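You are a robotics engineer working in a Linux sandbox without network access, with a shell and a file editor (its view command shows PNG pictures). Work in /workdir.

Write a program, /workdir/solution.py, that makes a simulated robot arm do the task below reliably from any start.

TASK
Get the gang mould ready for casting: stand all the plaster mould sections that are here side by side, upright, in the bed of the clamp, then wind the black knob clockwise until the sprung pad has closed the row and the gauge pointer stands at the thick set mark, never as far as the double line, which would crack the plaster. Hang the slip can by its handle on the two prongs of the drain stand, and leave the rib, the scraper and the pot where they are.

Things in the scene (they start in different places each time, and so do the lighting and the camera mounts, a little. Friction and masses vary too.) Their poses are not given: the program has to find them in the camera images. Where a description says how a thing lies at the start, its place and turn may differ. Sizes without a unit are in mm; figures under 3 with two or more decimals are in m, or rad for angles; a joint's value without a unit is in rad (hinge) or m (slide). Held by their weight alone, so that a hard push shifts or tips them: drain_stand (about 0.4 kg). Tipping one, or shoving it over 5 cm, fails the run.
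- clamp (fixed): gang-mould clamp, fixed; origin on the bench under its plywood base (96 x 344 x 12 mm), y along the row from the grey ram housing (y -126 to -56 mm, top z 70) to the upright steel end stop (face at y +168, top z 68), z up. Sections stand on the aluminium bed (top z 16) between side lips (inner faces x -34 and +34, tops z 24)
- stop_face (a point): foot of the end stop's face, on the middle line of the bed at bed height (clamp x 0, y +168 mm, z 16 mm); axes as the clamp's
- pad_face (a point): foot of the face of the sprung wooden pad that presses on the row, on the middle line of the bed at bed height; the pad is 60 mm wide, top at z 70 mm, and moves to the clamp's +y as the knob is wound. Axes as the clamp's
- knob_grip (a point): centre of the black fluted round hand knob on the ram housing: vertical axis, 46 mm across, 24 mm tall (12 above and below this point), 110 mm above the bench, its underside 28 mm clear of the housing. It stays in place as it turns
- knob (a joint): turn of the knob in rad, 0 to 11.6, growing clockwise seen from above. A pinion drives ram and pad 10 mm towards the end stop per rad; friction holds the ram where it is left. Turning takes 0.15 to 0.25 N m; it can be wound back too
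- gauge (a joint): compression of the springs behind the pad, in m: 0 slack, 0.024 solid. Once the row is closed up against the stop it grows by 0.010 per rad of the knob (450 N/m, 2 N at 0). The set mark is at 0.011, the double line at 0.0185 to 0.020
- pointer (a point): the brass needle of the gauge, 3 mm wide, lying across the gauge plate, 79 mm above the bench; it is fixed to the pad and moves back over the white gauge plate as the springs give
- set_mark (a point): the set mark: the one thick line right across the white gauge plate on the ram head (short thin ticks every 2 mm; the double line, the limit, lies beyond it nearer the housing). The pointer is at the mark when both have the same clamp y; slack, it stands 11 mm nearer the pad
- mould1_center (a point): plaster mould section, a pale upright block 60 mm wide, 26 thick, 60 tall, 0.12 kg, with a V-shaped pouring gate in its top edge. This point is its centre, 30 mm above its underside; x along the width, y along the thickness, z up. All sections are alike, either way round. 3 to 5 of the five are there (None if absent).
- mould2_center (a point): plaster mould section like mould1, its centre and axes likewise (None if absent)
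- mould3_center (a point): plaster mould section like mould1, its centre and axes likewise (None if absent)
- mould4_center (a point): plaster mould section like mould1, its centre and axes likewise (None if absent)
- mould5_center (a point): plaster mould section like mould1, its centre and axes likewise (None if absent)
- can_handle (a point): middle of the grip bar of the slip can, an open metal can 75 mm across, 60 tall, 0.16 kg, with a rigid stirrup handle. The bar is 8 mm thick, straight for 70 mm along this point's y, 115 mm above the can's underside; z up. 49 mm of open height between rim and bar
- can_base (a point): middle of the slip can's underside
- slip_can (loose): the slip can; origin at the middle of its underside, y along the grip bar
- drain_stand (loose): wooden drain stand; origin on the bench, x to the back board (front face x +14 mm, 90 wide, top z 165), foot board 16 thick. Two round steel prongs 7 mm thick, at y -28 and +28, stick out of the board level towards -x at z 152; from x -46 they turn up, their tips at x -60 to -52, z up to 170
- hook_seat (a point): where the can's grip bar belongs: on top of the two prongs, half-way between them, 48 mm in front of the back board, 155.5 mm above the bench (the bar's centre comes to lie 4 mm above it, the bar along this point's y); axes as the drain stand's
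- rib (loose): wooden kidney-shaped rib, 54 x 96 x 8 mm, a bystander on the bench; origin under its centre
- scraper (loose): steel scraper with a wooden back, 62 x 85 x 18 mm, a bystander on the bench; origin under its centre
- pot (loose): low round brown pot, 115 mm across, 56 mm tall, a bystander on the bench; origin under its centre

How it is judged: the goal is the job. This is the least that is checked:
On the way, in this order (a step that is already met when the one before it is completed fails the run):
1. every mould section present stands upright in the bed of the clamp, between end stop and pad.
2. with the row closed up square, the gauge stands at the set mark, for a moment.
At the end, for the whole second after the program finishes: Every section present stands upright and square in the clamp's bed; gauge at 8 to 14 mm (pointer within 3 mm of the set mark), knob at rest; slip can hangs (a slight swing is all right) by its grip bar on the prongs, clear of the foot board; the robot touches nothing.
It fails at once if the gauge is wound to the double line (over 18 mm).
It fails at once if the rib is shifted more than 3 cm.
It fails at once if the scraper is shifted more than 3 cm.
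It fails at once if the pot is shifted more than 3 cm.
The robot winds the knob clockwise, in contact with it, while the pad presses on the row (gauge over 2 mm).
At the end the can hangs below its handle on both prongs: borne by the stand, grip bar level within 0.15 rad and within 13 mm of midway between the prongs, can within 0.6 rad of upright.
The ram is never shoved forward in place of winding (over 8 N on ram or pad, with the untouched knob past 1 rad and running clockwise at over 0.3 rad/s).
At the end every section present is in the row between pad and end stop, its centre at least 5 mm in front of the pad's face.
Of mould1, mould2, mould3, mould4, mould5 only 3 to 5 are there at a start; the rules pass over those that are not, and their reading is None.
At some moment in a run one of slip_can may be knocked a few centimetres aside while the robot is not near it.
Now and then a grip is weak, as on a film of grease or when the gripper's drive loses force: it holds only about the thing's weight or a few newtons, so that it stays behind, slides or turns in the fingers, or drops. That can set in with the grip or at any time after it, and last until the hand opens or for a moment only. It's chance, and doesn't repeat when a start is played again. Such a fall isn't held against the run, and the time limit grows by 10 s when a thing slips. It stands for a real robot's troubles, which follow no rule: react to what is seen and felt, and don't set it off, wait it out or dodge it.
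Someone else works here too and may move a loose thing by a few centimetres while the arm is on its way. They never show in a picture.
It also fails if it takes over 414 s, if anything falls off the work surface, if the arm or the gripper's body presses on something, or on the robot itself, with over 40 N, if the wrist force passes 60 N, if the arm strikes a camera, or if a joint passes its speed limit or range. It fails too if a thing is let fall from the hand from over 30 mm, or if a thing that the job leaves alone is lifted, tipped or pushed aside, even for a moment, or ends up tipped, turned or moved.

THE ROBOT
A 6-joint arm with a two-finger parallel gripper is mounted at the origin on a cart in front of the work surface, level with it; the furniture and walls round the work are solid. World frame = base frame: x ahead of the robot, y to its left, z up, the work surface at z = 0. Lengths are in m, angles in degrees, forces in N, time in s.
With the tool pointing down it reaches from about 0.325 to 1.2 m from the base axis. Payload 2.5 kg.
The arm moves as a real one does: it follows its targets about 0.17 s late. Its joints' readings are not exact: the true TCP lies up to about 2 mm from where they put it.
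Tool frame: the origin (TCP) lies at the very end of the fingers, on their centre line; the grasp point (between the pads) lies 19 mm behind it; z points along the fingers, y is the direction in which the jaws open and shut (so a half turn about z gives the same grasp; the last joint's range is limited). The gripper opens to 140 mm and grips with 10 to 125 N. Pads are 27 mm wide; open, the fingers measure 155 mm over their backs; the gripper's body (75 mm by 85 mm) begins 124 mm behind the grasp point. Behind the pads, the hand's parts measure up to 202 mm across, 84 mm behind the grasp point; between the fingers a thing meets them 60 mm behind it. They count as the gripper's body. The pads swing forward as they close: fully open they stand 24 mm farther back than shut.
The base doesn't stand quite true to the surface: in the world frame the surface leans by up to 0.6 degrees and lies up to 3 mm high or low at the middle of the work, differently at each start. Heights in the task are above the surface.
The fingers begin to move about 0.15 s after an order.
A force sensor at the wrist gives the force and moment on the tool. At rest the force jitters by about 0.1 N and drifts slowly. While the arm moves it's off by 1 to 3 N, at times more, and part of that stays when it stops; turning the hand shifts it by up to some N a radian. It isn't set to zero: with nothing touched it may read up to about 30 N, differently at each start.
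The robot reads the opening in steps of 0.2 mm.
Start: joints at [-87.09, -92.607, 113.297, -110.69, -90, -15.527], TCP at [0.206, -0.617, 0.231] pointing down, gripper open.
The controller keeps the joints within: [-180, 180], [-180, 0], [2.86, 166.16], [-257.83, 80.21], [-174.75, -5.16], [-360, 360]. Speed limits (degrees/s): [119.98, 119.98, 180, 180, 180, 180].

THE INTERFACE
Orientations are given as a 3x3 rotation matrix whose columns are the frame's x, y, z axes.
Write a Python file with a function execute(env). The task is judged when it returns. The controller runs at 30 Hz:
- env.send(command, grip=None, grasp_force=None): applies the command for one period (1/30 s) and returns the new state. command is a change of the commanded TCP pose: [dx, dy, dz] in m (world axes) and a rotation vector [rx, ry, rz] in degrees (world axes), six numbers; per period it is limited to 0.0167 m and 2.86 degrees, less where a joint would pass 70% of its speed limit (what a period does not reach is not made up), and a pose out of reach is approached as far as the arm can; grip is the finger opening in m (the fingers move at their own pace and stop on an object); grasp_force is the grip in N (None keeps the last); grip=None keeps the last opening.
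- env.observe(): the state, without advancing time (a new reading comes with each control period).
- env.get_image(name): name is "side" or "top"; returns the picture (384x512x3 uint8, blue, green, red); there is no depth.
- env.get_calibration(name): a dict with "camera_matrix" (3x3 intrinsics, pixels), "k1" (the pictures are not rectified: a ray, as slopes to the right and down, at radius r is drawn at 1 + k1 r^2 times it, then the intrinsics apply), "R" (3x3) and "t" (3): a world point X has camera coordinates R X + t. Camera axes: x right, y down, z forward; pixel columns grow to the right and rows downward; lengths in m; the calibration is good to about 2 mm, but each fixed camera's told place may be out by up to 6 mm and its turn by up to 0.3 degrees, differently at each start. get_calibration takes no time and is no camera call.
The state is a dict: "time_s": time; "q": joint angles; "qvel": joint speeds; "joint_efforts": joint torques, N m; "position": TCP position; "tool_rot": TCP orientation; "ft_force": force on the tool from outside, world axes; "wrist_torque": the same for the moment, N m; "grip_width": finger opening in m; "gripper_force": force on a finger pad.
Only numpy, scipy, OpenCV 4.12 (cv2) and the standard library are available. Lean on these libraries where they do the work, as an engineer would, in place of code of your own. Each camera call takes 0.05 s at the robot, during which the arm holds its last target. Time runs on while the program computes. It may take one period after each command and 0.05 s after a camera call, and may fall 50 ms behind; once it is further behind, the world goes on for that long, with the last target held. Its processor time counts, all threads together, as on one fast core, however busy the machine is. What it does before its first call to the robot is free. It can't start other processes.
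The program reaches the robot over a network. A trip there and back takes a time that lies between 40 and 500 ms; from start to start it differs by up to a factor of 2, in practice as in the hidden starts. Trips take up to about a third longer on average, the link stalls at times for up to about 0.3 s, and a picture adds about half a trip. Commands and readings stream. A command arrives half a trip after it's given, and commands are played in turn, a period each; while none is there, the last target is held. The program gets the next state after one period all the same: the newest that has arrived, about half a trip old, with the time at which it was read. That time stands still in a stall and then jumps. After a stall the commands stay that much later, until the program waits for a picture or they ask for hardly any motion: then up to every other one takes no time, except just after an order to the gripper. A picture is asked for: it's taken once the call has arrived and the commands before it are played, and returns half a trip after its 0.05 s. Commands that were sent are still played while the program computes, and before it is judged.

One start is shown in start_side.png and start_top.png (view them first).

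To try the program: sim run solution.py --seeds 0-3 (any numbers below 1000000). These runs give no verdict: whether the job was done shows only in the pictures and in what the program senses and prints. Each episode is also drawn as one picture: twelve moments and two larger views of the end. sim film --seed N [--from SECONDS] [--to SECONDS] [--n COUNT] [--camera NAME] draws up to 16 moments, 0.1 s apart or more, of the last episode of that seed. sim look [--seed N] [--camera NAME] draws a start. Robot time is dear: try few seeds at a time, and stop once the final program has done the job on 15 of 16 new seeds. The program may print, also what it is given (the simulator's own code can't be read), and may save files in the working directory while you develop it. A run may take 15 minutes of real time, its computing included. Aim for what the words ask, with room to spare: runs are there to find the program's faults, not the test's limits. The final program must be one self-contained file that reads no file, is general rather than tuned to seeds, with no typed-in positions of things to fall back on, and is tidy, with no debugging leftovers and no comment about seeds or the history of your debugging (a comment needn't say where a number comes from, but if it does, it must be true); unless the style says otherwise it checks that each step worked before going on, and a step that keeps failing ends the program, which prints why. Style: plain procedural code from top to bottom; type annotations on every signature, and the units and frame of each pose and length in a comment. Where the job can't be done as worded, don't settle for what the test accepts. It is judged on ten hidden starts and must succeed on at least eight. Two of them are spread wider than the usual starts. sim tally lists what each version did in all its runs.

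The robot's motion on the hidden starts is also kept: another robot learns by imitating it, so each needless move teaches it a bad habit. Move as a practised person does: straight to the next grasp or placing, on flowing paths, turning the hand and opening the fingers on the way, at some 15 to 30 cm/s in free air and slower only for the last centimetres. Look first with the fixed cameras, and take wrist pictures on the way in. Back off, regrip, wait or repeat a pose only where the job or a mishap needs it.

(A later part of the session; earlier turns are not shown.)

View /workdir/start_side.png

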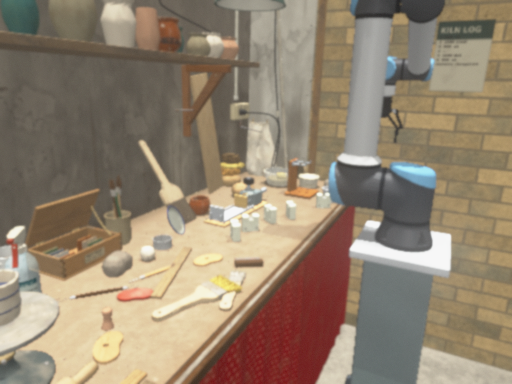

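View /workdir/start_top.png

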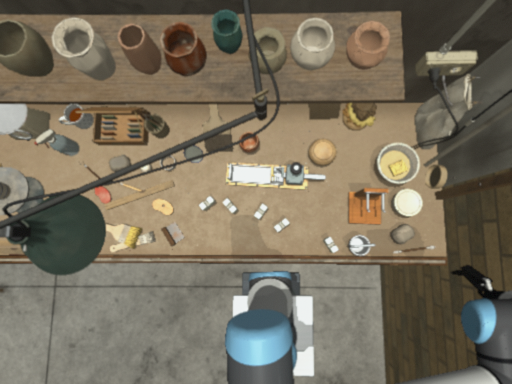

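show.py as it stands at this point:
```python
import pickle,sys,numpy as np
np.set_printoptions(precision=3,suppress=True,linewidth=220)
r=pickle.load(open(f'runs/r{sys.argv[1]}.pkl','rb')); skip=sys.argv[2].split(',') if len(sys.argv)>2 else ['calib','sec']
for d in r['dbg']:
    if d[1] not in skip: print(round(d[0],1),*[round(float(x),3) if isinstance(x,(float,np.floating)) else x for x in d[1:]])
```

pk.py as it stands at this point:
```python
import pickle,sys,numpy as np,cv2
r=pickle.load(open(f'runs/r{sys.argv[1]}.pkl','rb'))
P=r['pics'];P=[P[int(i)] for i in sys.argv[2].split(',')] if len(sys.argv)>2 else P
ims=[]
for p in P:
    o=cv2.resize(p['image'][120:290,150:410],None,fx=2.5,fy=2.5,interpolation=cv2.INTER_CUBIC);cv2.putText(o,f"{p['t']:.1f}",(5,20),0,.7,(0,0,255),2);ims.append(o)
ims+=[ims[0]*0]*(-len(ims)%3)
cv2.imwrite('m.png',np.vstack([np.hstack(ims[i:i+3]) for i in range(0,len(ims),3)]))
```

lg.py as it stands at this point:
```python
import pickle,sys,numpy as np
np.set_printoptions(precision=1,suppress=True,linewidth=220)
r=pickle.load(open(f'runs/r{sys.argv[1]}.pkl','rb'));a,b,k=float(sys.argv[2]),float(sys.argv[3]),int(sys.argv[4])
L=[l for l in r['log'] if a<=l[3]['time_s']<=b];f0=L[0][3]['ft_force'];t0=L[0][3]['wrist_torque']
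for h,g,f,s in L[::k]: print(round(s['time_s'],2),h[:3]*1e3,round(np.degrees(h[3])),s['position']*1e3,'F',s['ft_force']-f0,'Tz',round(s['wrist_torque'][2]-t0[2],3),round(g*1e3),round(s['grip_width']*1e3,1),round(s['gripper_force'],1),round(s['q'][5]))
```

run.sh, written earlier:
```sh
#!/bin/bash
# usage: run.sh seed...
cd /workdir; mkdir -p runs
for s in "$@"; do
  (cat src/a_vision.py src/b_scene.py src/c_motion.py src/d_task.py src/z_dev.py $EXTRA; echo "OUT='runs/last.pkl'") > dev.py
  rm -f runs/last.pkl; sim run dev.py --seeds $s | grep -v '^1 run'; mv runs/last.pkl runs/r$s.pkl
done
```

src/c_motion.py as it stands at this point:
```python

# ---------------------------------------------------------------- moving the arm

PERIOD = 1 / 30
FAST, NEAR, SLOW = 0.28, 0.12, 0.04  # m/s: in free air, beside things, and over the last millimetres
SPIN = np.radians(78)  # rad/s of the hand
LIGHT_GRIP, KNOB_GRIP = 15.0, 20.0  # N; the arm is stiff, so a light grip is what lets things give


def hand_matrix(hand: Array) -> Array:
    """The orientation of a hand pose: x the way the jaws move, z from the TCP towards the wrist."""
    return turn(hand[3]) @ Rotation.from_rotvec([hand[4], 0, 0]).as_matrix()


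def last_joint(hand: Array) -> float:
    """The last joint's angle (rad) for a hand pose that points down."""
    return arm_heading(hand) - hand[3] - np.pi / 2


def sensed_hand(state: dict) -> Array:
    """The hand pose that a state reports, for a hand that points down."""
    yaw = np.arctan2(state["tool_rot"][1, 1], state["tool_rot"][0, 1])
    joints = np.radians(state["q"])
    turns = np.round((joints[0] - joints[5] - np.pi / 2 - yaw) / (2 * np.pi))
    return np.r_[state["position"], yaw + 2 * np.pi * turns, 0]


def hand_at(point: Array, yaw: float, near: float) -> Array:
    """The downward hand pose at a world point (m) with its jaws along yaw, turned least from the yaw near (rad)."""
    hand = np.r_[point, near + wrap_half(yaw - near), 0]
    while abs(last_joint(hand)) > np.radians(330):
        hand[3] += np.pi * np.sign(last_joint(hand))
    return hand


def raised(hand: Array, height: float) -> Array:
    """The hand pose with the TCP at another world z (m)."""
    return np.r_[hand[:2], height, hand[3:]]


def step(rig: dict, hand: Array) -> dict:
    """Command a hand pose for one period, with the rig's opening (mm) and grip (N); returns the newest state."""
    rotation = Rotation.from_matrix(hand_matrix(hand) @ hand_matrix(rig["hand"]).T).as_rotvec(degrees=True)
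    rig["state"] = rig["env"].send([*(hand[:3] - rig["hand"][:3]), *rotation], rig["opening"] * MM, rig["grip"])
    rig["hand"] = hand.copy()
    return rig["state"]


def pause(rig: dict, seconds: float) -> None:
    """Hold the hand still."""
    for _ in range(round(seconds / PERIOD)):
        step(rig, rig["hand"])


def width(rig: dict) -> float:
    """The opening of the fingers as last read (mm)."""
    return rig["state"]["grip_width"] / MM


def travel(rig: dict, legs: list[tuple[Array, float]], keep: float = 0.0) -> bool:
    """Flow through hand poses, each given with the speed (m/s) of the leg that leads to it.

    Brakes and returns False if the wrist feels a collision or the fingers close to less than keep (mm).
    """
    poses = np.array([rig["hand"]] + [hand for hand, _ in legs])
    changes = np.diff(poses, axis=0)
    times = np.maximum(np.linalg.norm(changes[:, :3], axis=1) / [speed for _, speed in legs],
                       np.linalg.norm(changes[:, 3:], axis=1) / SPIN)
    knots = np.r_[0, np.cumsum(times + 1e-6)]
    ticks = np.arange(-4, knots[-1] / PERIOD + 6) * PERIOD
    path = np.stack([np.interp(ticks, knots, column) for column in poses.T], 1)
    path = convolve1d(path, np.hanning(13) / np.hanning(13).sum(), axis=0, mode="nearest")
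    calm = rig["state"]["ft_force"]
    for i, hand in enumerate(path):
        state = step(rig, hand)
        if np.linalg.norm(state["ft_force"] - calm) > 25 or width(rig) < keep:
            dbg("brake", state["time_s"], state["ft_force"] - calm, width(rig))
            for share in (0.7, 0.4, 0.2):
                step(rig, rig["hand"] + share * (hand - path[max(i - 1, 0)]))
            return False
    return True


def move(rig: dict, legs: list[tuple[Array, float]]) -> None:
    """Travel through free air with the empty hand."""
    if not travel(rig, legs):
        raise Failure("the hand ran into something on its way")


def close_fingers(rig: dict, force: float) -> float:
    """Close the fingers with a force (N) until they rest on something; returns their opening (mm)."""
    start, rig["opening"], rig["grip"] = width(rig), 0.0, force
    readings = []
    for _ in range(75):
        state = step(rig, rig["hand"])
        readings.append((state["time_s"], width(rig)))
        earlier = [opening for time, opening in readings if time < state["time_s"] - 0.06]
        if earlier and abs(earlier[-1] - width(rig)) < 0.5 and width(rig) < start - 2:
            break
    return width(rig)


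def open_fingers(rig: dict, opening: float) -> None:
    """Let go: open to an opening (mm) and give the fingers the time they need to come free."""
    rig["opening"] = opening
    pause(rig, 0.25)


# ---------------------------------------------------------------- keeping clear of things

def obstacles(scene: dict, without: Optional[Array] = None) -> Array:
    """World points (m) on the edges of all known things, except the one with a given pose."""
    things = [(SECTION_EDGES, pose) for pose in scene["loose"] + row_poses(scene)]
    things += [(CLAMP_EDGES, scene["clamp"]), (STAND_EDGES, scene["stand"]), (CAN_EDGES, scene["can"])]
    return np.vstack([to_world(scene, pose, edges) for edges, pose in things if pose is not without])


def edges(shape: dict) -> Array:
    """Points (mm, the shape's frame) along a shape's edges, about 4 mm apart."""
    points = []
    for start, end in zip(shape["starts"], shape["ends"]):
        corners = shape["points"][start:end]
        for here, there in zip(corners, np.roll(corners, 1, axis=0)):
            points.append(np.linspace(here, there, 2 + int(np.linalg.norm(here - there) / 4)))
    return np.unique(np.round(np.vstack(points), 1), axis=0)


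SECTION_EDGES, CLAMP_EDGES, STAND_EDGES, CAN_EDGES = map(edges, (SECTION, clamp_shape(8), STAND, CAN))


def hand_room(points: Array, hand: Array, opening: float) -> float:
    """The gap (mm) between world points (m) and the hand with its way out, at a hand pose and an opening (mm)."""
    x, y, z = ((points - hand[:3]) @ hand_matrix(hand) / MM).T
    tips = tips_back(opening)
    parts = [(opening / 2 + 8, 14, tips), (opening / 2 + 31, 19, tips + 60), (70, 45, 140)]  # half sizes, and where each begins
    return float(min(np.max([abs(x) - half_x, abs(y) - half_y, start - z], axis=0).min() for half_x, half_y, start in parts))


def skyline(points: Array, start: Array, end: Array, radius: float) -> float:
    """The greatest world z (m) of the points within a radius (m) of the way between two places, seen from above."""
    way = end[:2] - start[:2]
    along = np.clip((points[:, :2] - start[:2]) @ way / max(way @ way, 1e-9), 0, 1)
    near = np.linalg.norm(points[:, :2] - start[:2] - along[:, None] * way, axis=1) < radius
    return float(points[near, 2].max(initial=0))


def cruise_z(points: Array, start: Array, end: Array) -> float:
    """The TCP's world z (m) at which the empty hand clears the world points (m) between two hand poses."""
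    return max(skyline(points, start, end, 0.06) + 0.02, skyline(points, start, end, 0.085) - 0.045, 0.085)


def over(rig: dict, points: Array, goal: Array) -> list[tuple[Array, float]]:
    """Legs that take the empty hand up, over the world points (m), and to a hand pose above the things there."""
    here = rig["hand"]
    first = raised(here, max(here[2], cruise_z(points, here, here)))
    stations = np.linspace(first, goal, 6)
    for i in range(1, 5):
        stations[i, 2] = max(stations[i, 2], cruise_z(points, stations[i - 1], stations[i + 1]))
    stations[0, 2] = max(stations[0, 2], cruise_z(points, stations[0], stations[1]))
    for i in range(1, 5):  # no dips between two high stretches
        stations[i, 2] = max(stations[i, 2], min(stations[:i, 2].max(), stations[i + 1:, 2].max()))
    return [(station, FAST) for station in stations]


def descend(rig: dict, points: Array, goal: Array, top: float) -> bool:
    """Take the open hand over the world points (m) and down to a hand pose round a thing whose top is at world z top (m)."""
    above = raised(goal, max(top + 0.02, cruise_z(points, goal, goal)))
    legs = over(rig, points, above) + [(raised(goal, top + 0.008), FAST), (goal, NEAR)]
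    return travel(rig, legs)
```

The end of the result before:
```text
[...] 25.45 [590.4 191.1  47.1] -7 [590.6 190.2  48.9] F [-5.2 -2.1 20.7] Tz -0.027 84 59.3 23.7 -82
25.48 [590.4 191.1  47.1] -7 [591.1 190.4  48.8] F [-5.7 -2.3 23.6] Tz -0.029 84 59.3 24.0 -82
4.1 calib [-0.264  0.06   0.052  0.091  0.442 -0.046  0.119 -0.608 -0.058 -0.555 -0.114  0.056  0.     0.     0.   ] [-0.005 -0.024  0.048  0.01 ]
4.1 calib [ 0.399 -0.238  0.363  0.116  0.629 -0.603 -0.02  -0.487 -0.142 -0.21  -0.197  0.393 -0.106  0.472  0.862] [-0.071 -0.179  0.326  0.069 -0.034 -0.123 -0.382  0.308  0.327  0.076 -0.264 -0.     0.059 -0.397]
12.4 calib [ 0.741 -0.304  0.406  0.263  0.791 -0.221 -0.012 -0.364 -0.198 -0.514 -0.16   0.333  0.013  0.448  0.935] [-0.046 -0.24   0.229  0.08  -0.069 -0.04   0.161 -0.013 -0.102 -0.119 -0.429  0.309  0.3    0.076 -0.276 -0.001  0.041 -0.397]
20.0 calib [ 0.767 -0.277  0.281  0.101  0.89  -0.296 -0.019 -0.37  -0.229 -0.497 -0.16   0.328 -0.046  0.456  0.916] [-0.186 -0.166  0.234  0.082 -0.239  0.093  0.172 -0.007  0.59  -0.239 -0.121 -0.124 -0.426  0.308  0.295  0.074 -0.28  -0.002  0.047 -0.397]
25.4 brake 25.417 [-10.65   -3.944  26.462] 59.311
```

```bash
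cd /workdir; sed -i 's/- calm) > 25 or/- calm) > 40 or/; s/LIGHT_GRIP, KNOB_GRIP = 15.0, 20.0/LIGHT_GRIP, KNOB_GRIP = 12.0, 18.0/' src/c_motion.py; sed -i 's/BED_Z + 1.2/BED_Z + 2/' src/d_task.py; ./run.sh 7; python3 show.py 7 | tail -22; python3 pk.py 7
```

View /workdir/m.png

```text
seed 7: ran (48.82 s, 1.01 s of it while the program computed)
  peaks (forces smoothed over 0.04 s; joint_speed as a share of its limit): {'wrist_N': 56.08, 'joint_speed': 0.53}; upsets: ['slip_can knocked at 10.9 s']
seed 7 drawn, picture: /workdir/pics/film_38_7.png
7.7 carry 3 0.118
12.4 cap [ 0.335 -0.015] 0.984
12.4 hand [-0.234  0.061] 0.848
14.0 again [-0.118  0.379] -0.341
14.0 again [ 0.333 -0.521] -1.902
14.0 grasp [ 0.4    0.275  0.03  -2.778  0.   ] 84.0 71.492
15.8 held 59.769
15.8 carry 3 0.066
20.0 cap [-0.961  0.332] 0.989
20.6 again [0.016 0.096] 0.157
20.6 grasp [ 0.467  0.033  0.029 -1.12   0.   ] 84.0 23.912
22.7 held 59.54
22.7 carry 3 0.066
27.2 cap [-1.329  0.149] 0.987
29.6 knob 45.113 [-5.53  -5.563  6.3  ] 9.327 29.592
37.1 wound [-0.003 -0.     0.    -9.327  0.   ]
40.0 cap [-0.388 -1.412] 0.983
40.6 can [ 0.572 -0.     0.     2.988] 0.813 0.694
40.6 can [ 0.298 -0.29   0.     0.123] 0.791 0.77
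42.6 held 6.87
45.1 hang True
46.4 cap [-0.848 -0.74 ] 0.98
```

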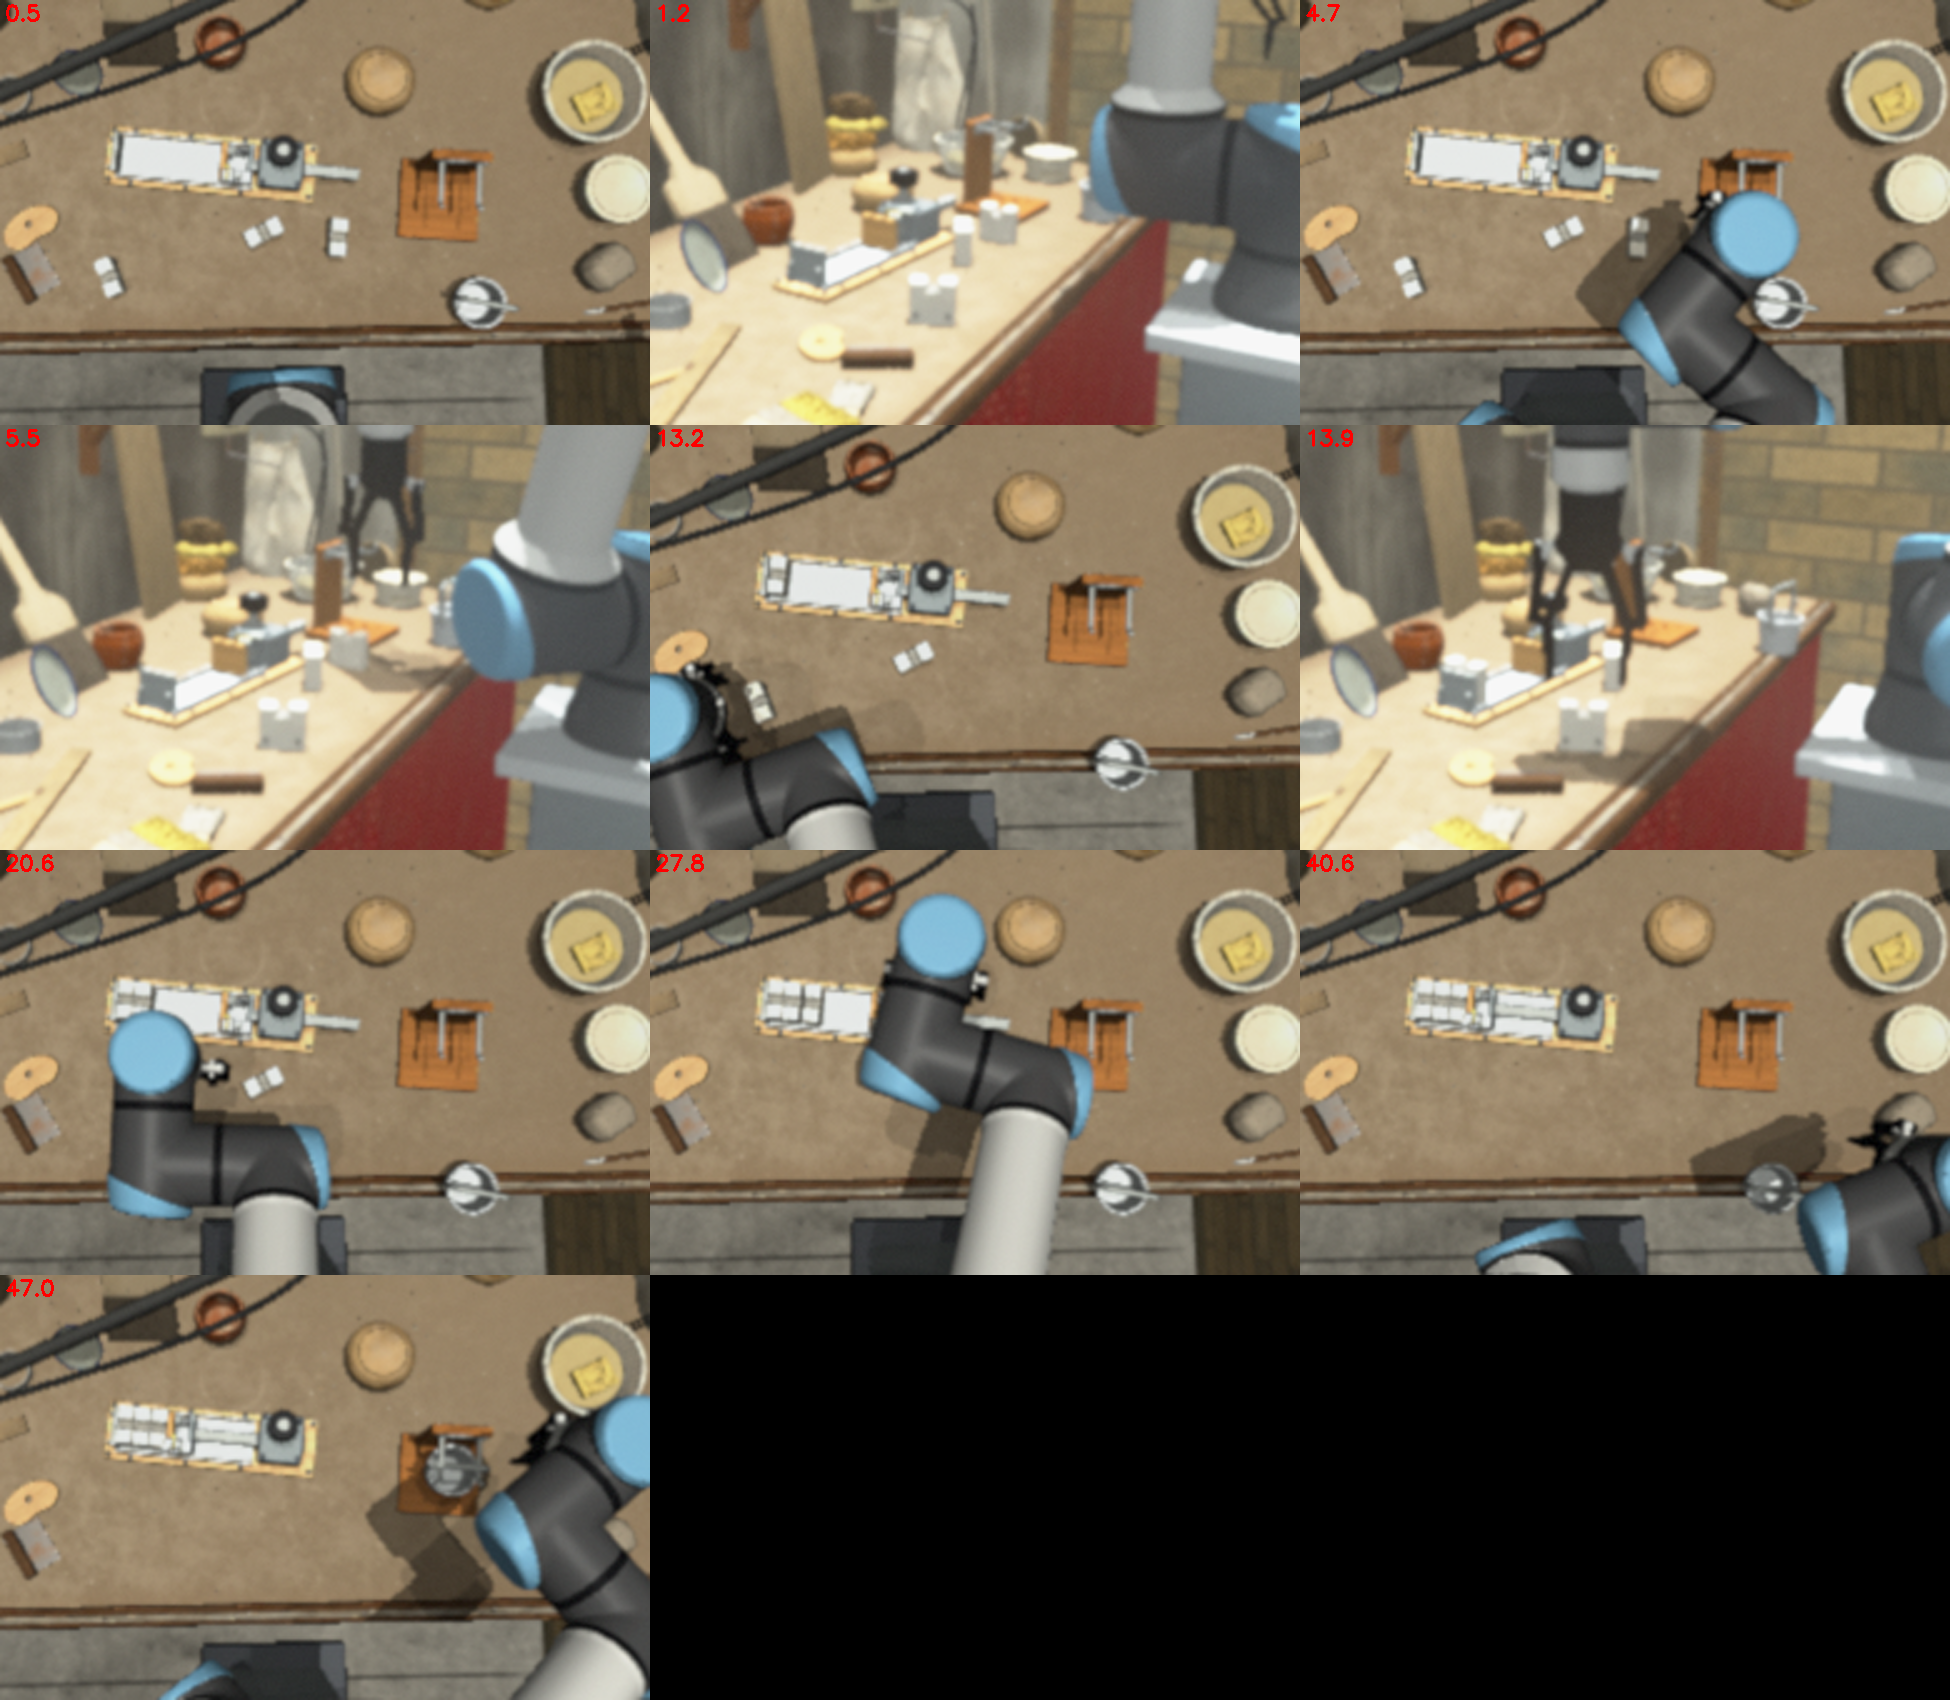

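```bash
cd /workdir; python3 lg.py 7 29.0 38.2 3; python3 lg.py 7 42.2 46.4 5
```

```text
29.02 [587.6   0.3  89.8] 82 [587.5   0.4  96. ] F [0. 0. 0.] Tz 0.0 0 70.1 0.0 -190
29.12 [587.6   0.3  89.8] 82 [587.4   0.4  91.6] F [-0.   0.3  0.6] Tz 0.002 0 70.1 0.0 -190
29.23 [587.6   0.3  89.8] 82 [587.5   0.4  90.3] F [-0.1  0.3  0.6] Tz -0.001 0 70.1 0.0 -190
29.31 [587.6   0.3  89.8] 82 [587.5   0.4  90. ] F [0.1 0.2 0.8] Tz 0.007 0 70.1 0.0 -190
29.4 [587.6   0.3  89.8] 82 [587.6   0.4  89.8] F [0.2 0.2 0.8] Tz 0.0 0 67.8 0.0 -190
29.5 [587.6   0.3  89.8] 82 [587.6   0.2  89.8] F [ -7.3 -11.7  15.4] Tz 0.027 0 45.1 21.4 -190
29.62 [587.6   0.3  89.8] 82 [587.6  -0.1  90. ] F [-4.7 -4.8  6.6] Tz 0.028 0 45.1 20.7 -190
29.73 [587.6   0.3  89.8] 82 [587.6  -0.1  90. ] F [-4.7 -4.8  6.6] Tz 0.03 0 45.1 20.7 -190
29.77 [587.5   0.3  89.8] 81 [587.6  -0.1  90. ] F [-4.7 -4.8  6.6] Tz 0.021 0 45.1 20.7 -190
29.88 [587.5   0.3  89.8] 76 [587.6  -0.1  90. ] F [-4.7 -4.8  6.6] Tz 0.02 0 45.1 20.7 -190
30.02 [587.5   0.2  89.8] 69 [587.6  -0.1  90. ] F [-4.7 -4.7  6.5] Tz 0.021 0 45.1 20.7 -190
30.11 [587.5   0.2  89.8] 62 [587.6  -0.1  90. ] F [-4.7 -4.7  6.5] Tz 0.038 0 45.1 20.7 -190
30.18 [587.4   0.2  89.8] 54 [587.6  -0.1  90. ] F [-4.5 -4.7  6.5] Tz 0.072 0 45.1 20.7 -189
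30.28 [587.4   0.2  89.8] 46 [587.6  -0.1  90. ] F [-4.1 -4.9  6.5] Tz 0.161 0 45.1 20.7 -189
30.41 [587.4   0.1  89.8] 38 [587.5  -0.2  90. ] F [-4.5 -6.2  5.9] Tz 0.181 0 45.1 20.7 -185
30.44 [587.4   0.1  89.8] 30 [587.5  -0.3  90. ] F [-4.3 -6.6  6.5] Tz 0.179 0 45.1 20.7 -183
30.52 [587.3   0.1  89.8] 23 [587.5  -0.4  90. ] F [-4.6 -9.1  6.3] Tz 0.163 0 45.1 20.7 -179
30.7 [587.3   0.   89.8] 15 [587.4  -0.7  90. ] F [ -6.6 -11.7   6.4] Tz 0.203 0 45.1 20.9 -170
30.82 [587.3  -0.   89.8] 7 [587.3  -0.9  90. ] F [ -9.5 -15.    8.9] Tz 0.203 0 45.1 21.1 -161
30.88 [587.2  -0.1  89.8] -1 [587.2  -1.   90. ] F [-10.8 -15.9   9.8] Tz 0.203 0 45.1 21.3 -157
31.02 [587.2  -0.2  89.8] -8 [586.9  -1.3  90. ] F [-15.1 -17.8  12.7] Tz 0.204 0 45.1 21.6 -146
31.12 [587.1  -0.3  89.8] -16 [586.7  -1.4  89.9] F [-18.9 -19.8  16.6] Tz 0.204 0 45.1 21.9 -139
31.17 [587.   -0.3  89.8] -24 [586.6  -1.5  89.9] F [-21.1 -19.9  18. ] Tz 0.191 0 45.1 22.1 -135
31.3 [586.9  -0.4  89.8] -32 [586.3  -1.6  89.9] F [-27.  -19.2  22.7] Tz 0.182 0 45.1 22.6 -124
31.41 [586.8  -0.5  89.8] -40 [586.1  -1.6  89.9] F [-31.8 -19.2  28.5] Tz 0.181 0 45.1 23.0 -116
31.51 [586.6  -0.6  89.8] -47 [585.9  -1.6  89.9] F [-36.  -15.6  33.5] Tz 0.152 0 45.1 23.3 -108
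31.6 [586.5  -0.7  89.8] -55 [585.7  -1.3  89.9] F [-38.6 -11.9  37.3] Tz 0.118 0 45.1 23.6 -101
31.71 [586.3  -0.8  89.8] -63 [585.5  -1.   89.9] F [-40.1  -6.4  40.4] Tz 0.082 0 45.1 23.7 -93
31.8 [586.1  -0.8  89.8] -71 [585.5  -0.9  89.9] F [-39.7  -3.8  39.8] Tz 0.074 0 45.1 23.5 -86
31.9 [585.9  -0.8  89.8] -79 [585.4  -0.7  89.8] F [-37.2  -1.3  35.9] Tz 0.044 0 45.1 23.1 -78
31.92 [585.8  -0.8  89.8] -86 [585.3  -0.7  89.8] F [-37.6  -0.8  37. ] Tz 0.047 0 45.1 23.1 -76
32.02 [585.6  -0.8  89.8] -94 [585.2  -0.7  89.8] F [-38.8   0.6  38.1] Tz 0.02 0 45.1 23.1 -69
32.2 [585.4  -0.8  89.8] -102 [585.   -0.6  89.7] F [-34.6   3.6  33.7] Tz 0.011 0 45.1 22.7 -54
32.3 [585.3  -0.8  89.8] -110 [584.9  -0.4  89.7] F [-32.9   6.5  33.8] Tz -0.004 0 45.1 22.7 -47
32.33 [585.1  -0.8  89.8] -117 [584.9  -0.4  89.7] F [-33.2   5.9  33.6] Tz -0.004 0 45.1 22.6 -44
32.43 [584.9  -0.8  89.8] -125 [584.8  -0.4  89.7] F [-28.9   7.3  29.8] Tz -0.021 0 45.1 22.3 -36
32.59 [584.8  -0.7  89.8] -133 [584.7  -0.2  89.7] F [-26.4   9.5  26.7] Tz -0.033 0 45.1 22.2 -24
32.65 [584.7  -0.7  89.8] -141 [584.7  -0.1  89.7] F [-24.5  10.9  27.5] Tz -0.044 0 45.1 22.1 -19
32.82 [584.6  -0.7  89.8] -149 [584.6   0.   89.7] F [-19.2  12.1  22.1] Tz -0.045 0 45.1 21.8 -7
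32.91 [584.5  -0.6  89.8] -156 [584.6   0.1  89.8] F [-17.2  13.5  20.9] Tz -0.043 0 45.1 21.7 1
33.0 [584.4  -0.5  89.8] -164 [584.5   0.2  89.8] F [-14.3  14.3  18.8] Tz -0.043 0 45.1 21.5 8
33.1 [584.3  -0.5  89.8] -172 [584.6   0.3  89.8] F [-11.   14.9  17. ] Tz -0.046 0 45.1 21.3 16
33.18 [584.3  -0.4  89.8] -180 [584.6   0.3  89.8] F [-8.7 15.2 13.2] Tz -0.034 0 45.1 21.2 22
33.3 [584.2  -0.4  89.8] -187 [584.6   0.4  89.8] F [-5.1 15.5  9.9] Tz -0.038 0 45.1 20.9 31
33.42 [584.2  -0.3  89.8] -195 [584.6   0.5  89.9] F [-0.8 15.7  6.9] Tz -0.023 0 45.1 20.6 40
33.52 [584.2  -0.2  89.8] -203 [584.7   0.5  89.9] F [ 1.7 15.1  5.7] Tz -0.018 0 45.1 20.4 48
33.61 [584.2  -0.2  89.8] -211 [584.7   0.6  89.9] F [ 3.2 15.3  3.8] Tz 0.002 0 45.1 20.3 55
33.71 [584.2  -0.1  89.8] -219 [584.7   0.6  89.9] F [ 5.5 15.8  1.5] Tz 0.006 0 45.1 20.1 63
33.8 [584.2  -0.   89.8] -226 [584.8   0.7  89.9] F [ 7.2 14.9  1.2] Tz 0.024 0 45.1 19.9 70
33.9 [584.3   0.   89.8] -234 [584.8   0.7  89.9] F [ 8.6 14.2 -2.7] Tz 0.05 0 45.1 19.8 78
33.98 [584.3   0.1  89.8] -242 [584.9   0.7  90. ] F [10.2 13.7 -3.9] Tz 0.043 0 45.1 19.7 84
34.12 [584.3   0.2  89.8] -250 [585.    0.7  90. ] F [13.  11.9 -4. ] Tz 0.085 0 45.1 19.6 95
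34.22 [584.4   0.2  89.8] -258 [585.    0.7  90. ] F [14.  10.7 -5.3] Tz 0.097 0 45.1 19.6 102
34.32 [584.5   0.3  89.8] -265 [585.1   0.7  90. ] F [15.3  9.8 -7.7] Tz 0.114 0 45.1 19.5 110
34.4 [584.5   0.3  89.8] -273 [585.1   0.6  90. ] F [16.   9.4 -8.1] Tz 0.125 0 45.1 19.5 117
34.5 [584.6   0.3  89.8] -281 [585.2   0.6  90. ] F [15.9  6.5 -8. ] Tz 0.128 0 45.1 19.6 125
34.6 [584.6   0.4  89.8] -289 [585.2   0.6  90.1] F [15.6  6.  -7.7] Tz 0.146 0 45.1 19.6 132
34.69 [584.7   0.4  89.8] -296 [585.3   0.5  90.1] F [15.5  4.3 -7.4] Tz 0.154 0 45.1 19.6 139
34.81 [584.8   0.4  89.8] -304 [585.3   0.5  90.1] F [14.   2.  -7.7] Tz 0.164 0 45.1 19.7 149
34.88 [584.8   0.4  89.8] -312 [585.4   0.4  90.2] F [14.7  2.4 -7.8] Tz 0.163 0 45.1 19.7 154
34.98 [584.9   0.4  89.8] -320 [585.4   0.4  90.1] F [13.1 -0.1 -5.7] Tz 0.176 0 45.1 19.8 162
35.11 [585.    0.4  89.8] -328 [585.4   0.3  90.1] F [11.6 -1.5 -5.6] Tz 0.187 0 45.1 19.8 172
35.23 [585.    0.4  89.8] -335 [585.5   0.3  90.1] F [10.6 -3.9 -6.8] Tz 0.184 0 45.1 19.9 181
35.31 [585.    0.4  89.8] -343 [585.5   0.2  90.1] F [ 8.5 -3.7 -5.3] Tz 0.19 0 45.1 19.9 187
35.41 [585.1   0.4  89.8] -351 [585.5   0.1  90.1] F [ 8.5 -5.5 -4.9] Tz 0.182 0 45.1 20.0 195
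35.51 [585.1   0.3  89.8] -359 [585.5   0.   90.2] F [ 5.5 -6.  -3.8] Tz 0.186 0 45.1 20.1 203
35.61 [585.1   0.3  89.8] -366 [585.5  -0.   90.1] F [ 4.7 -5.7 -2.8] Tz 0.174 0 45.1 20.1 211
35.73 [585.2   0.3  89.8] -374 [585.4  -0.1  90.1] F [ 1.5 -6.4 -1.1] Tz 0.168 0 45.1 20.2 220
35.81 [585.2   0.2  89.8] -382 [585.4  -0.1  90.1] F [ 0.2 -6.6 -1.2] Tz 0.154 0 45.1 20.3 226
35.89 [585.2   0.2  89.8] -390 [585.4  -0.2  90. ] F [-1.3 -7.5  1.9] Tz 0.149 0 45.1 20.4 233
36.02 [585.1   0.2  89.8] -398 [585.3  -0.2  90. ] F [-4.1 -7.2  2.5] Tz 0.134 0 45.1 20.6 243
36.11 [585.1   0.1  89.8] -405 [585.2  -0.3  90. ] F [-5.7 -7.2  6. ] Tz 0.117 0 45.1 20.7 250
36.21 [585.1   0.1  89.8] -413 [585.2  -0.3  90. ] F [-8.8 -7.2  8.4] Tz 0.112 0 45.1 20.8 258
36.25 [585.1   0.1  89.8] -421 [585.2  -0.4  90. ] F [-9.2 -7.1  9. ] Tz 0.108 0 45.1 20.9 261
36.42 [585.    0.   89.8] -429 [585.   -0.3  90. ] F [-10.4  -5.3  11.2] Tz 0.083 0 45.1 21.1 274
36.52 [585.   -0.   89.8] -437 [584.9  -0.3  90. ] F [-12.   -5.1  12.5] Tz 0.074 0 45.1 21.2 282
36.62 [584.9  -0.   89.8] -444 [584.8  -0.3  90. ] F [-13.5  -4.6  13.3] Tz 0.064 0 45.1 21.3 289
36.66 [584.8  -0.1  89.8] -449 [584.8  -0.2  90. ] F [-13.6  -3.1  14.2] Tz 0.071 0 45.1 21.4 293
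36.8 [584.8  -0.1  89.8] -452 [584.7  -0.1  90. ] F [-14.1  -1.8  13.7] Tz 0.033 0 45.1 21.3 304
36.88 [584.7  -0.1  89.8] -452 [584.7  -0.1  89.9] F [-14.7  -0.7  16.5] Tz 0.043 0 45.1 21.5 310
36.97 [584.7  -0.1  89.8] -452 [584.6  -0.1  89.9] F [-13.6   1.2  16.5] Tz 0.046 0 45.1 21.6 317
37.12 [584.7  -0.1  89.8] -452 [584.6   0.   89.9] F [-11.9   1.2  15.2] Tz 0.035 0 45.1 21.5 328
37.15 [584.7  -0.1  89.8] -452 [584.6   0.1  89.9] F [-11.9   1.9  15.5] Tz 0.032 0 45.1 21.5 331
37.24 [584.7  -0.1  89.8] -452 [584.6   0.1  89.9] F [-11.4   3.3  15. ] Tz 0.01 64 45.1 21.5 337
37.42 [584.7  -0.1  89.8] -452 [584.5   0.2  89.9] F [-9.8  4.6 13.2] Tz 0.01 64 45.1 21.4 343
37.42 [584.7  -0.1  89.8] -452 [584.5   0.2  89.9] F [-9.8  4.4 13.1] Tz 0.0 64 45.1 21.4 343
37.52 [584.7  -0.1  91.6] -452 [584.5   0.2  90. ] F [-9.2  4.6 12.2] Tz 0.003 64 45.1 21.4 344
37.67 [584.7  -0.1 103.4] -452 [584.5   0.2  89.9] F [-8.7  4.5 12.2] Tz 0.004 64 45.1 21.3 345
37.79 [583.2  -2.3 124.6] -452 [584.5   0.1  89.9] F [0.4 1.8 0.1] Tz -0.182 64 49.0 0.0 345
37.9 [575.9 -13.2 139.3] -450 [584.7  -0.1  89.8] F [-0.   1.6  0.7] Tz -0.183 64 63.9 0.0 345
37.98 [562.3 -33.7 142.8] -446 [584.7  -0.1  89.8] F [-0.   1.5  0.6] Tz -0.177 64 63.9 0.0 345
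38.08 [546.8 -56.8 143.3] -442 [584.6  -0.   90.6] F [-0.3  2.  -0.1] Tz -0.174 64 63.9 0.0 345
38.18 [531.8 -79.3 147.4] -438 [584.3  -0.   97.2] F [-0.2  3.  -0.4] Tz -0.181 64 63.9 0.0 345
42.2 [ 298.  -290.9   95.7] -353 [ 298.2 -291.6  103.7] F [0. 0. 0.] Tz 0.0 0 44.0 0.0 194
42.33 [ 298.  -290.9   95.7] -353 [ 297.9 -290.9   97.6] F [-0.1 -0.1 -0.1] Tz -0.005 0 44.0 0.0 194
42.54 [ 298.  -290.9   95.7] -353 [ 297.9 -290.8   95.8] F [ 0.6 -0.2 -1.7] Tz 0.316 0 7.3 14.8 194
42.72 [ 298.  -290.9   96. ] -353 [ 298.  -290.9   95.7] F [0.1 0.3 0.2] Tz -0.003 0 6.9 14.4 194
42.78 [ 298.  -290.9  106.7] -353 [ 298.  -290.9   95.7] F [0.1 0.3 0.3] Tz -0.013 0 6.9 14.4 194
43.05 [ 300.9 -290.2  129. ] -353 [ 298.  -290.9   95.7] F [0.  0.3 0.4] Tz -0.004 0 6.9 14.4 194
43.19 [ 323.4 -284.6  141.2] -355 [ 297.9 -290.7   96.2] F [ 0.5  0.  -1.7] Tz -0.017 0 6.9 14.3 194
43.36 [ 354.9 -276.7  148.1] -358 [ 297.8 -290.6  100.9] F [ 0.   0.3 -2.7] Tz -0.01 0 6.9 14.3 194
43.36 [ 386.6 -268.8  155. ] -360 [ 297.8 -290.6  100.9] F [ 0.   0.3 -2.7] Tz -0.01 0 6.9 14.3 194
43.71 [ 418.2 -261.   161.9] -363 [ 310.8 -287.9  134.4] F [ 0.3  0.8 -1.1] Tz -0.008 0 6.9 14.3 197
43.86 [ 447.2 -255.2  167.2] -364 [ 321.  -285.2  139.9] F [-0.9 -0.1 -1.2] Tz -0.002 0 6.9 14.3 199
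43.94 [ 468.8 -255.5  168.3] -365 [ 327.6 -283.4  141.7] F [-1.3 -0.4 -2.1] Tz -0.007 0 6.9 14.3 201
44.22 [ 488.8 -257.2  168.3] -365 [ 373.1 -272.4  152.1] F [-0.2 -0.1 -3.2] Tz -0.009 0 6.9 14.3 211
44.36 [ 506.9 -258.8  167.2] -365 [ 399.7 -265.8  157.9] F [-1.1  0.4 -0.5] Tz -0.019 0 6.9 14.3 216
44.52 [ 513.  -259.2  158. ] -365 [ 430.4 -258.7  164.3] F [ 0.4  1.5 -0.3] Tz -0.022 0 6.9 14.3 222
44.72 [ 513.1 -259.2  148.1] -365 [ 459.1 -255.7  167.6] F [ 0.3  0.7 -2.3] Tz -0.026 0 6.9 14.3 226
44.83 [ 513.1 -259.2  143.6] -365 [ 473.8 -256.2  168.1] F [ 0.4  0.8 -1.7] Tz -0.022 0 6.9 14.3 228
45.04 [ 513.1 -259.2  141.9] -365 [ 498.2 -258.1  167.7] F [-0.6  1.2 -1.9] Tz -0.032 0 6.9 14.3 229
45.17 [ 513.1 -259.2  141.8] -365 [ 508.4 -258.9  163.9] F [ 1.7  0.4 -1.4] Tz -0.03 36 6.9 14.3 230
45.34 [ 513.1 -259.2  141.8] -365 [ 512.3 -259.1  154.2] F [ 0.1  1.  -2.1] Tz -0.026 36 6.9 14.3 230
45.55 [ 513.1 -259.2  142.4] -365 [ 512.9 -259.   145.5] F [ 0.1  0.1 -2. ] Tz -0.024 36 6.9 14.3 230
45.71 [ 512.9 -260.   161.5] -365 [ 512.9 -259.   142.5] F [ 0.2 -0.  -1.7] Tz -0.026 36 6.9 14.3 230
45.85 [ 507.  -280.6  184.9] -365 [ 513.  -259.   141.8] F [ 0.1  0.4 -1.4] Tz -0.019 36 7.8 3.4 230
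46.04 [ 495.6 -320.6  186.5] -365 [ 513.1 -259.1  141.9] F [0.1 0.3 0.5] Tz -0.023 36 36.0 0.0 230
46.22 [ 491.3 -335.8  186.5] -365 [ 512.8 -259.   146.1] F [ 0.1  0.7 -1.1] Tz -0.027 36 36.0 0.0 230
46.38 [ 491.2 -336.1  186.5] -365 [ 511.9 -263.6  166.4] F [0.8 1.9 1.8] Tz -0.031 36 36.0 0.0 230
```

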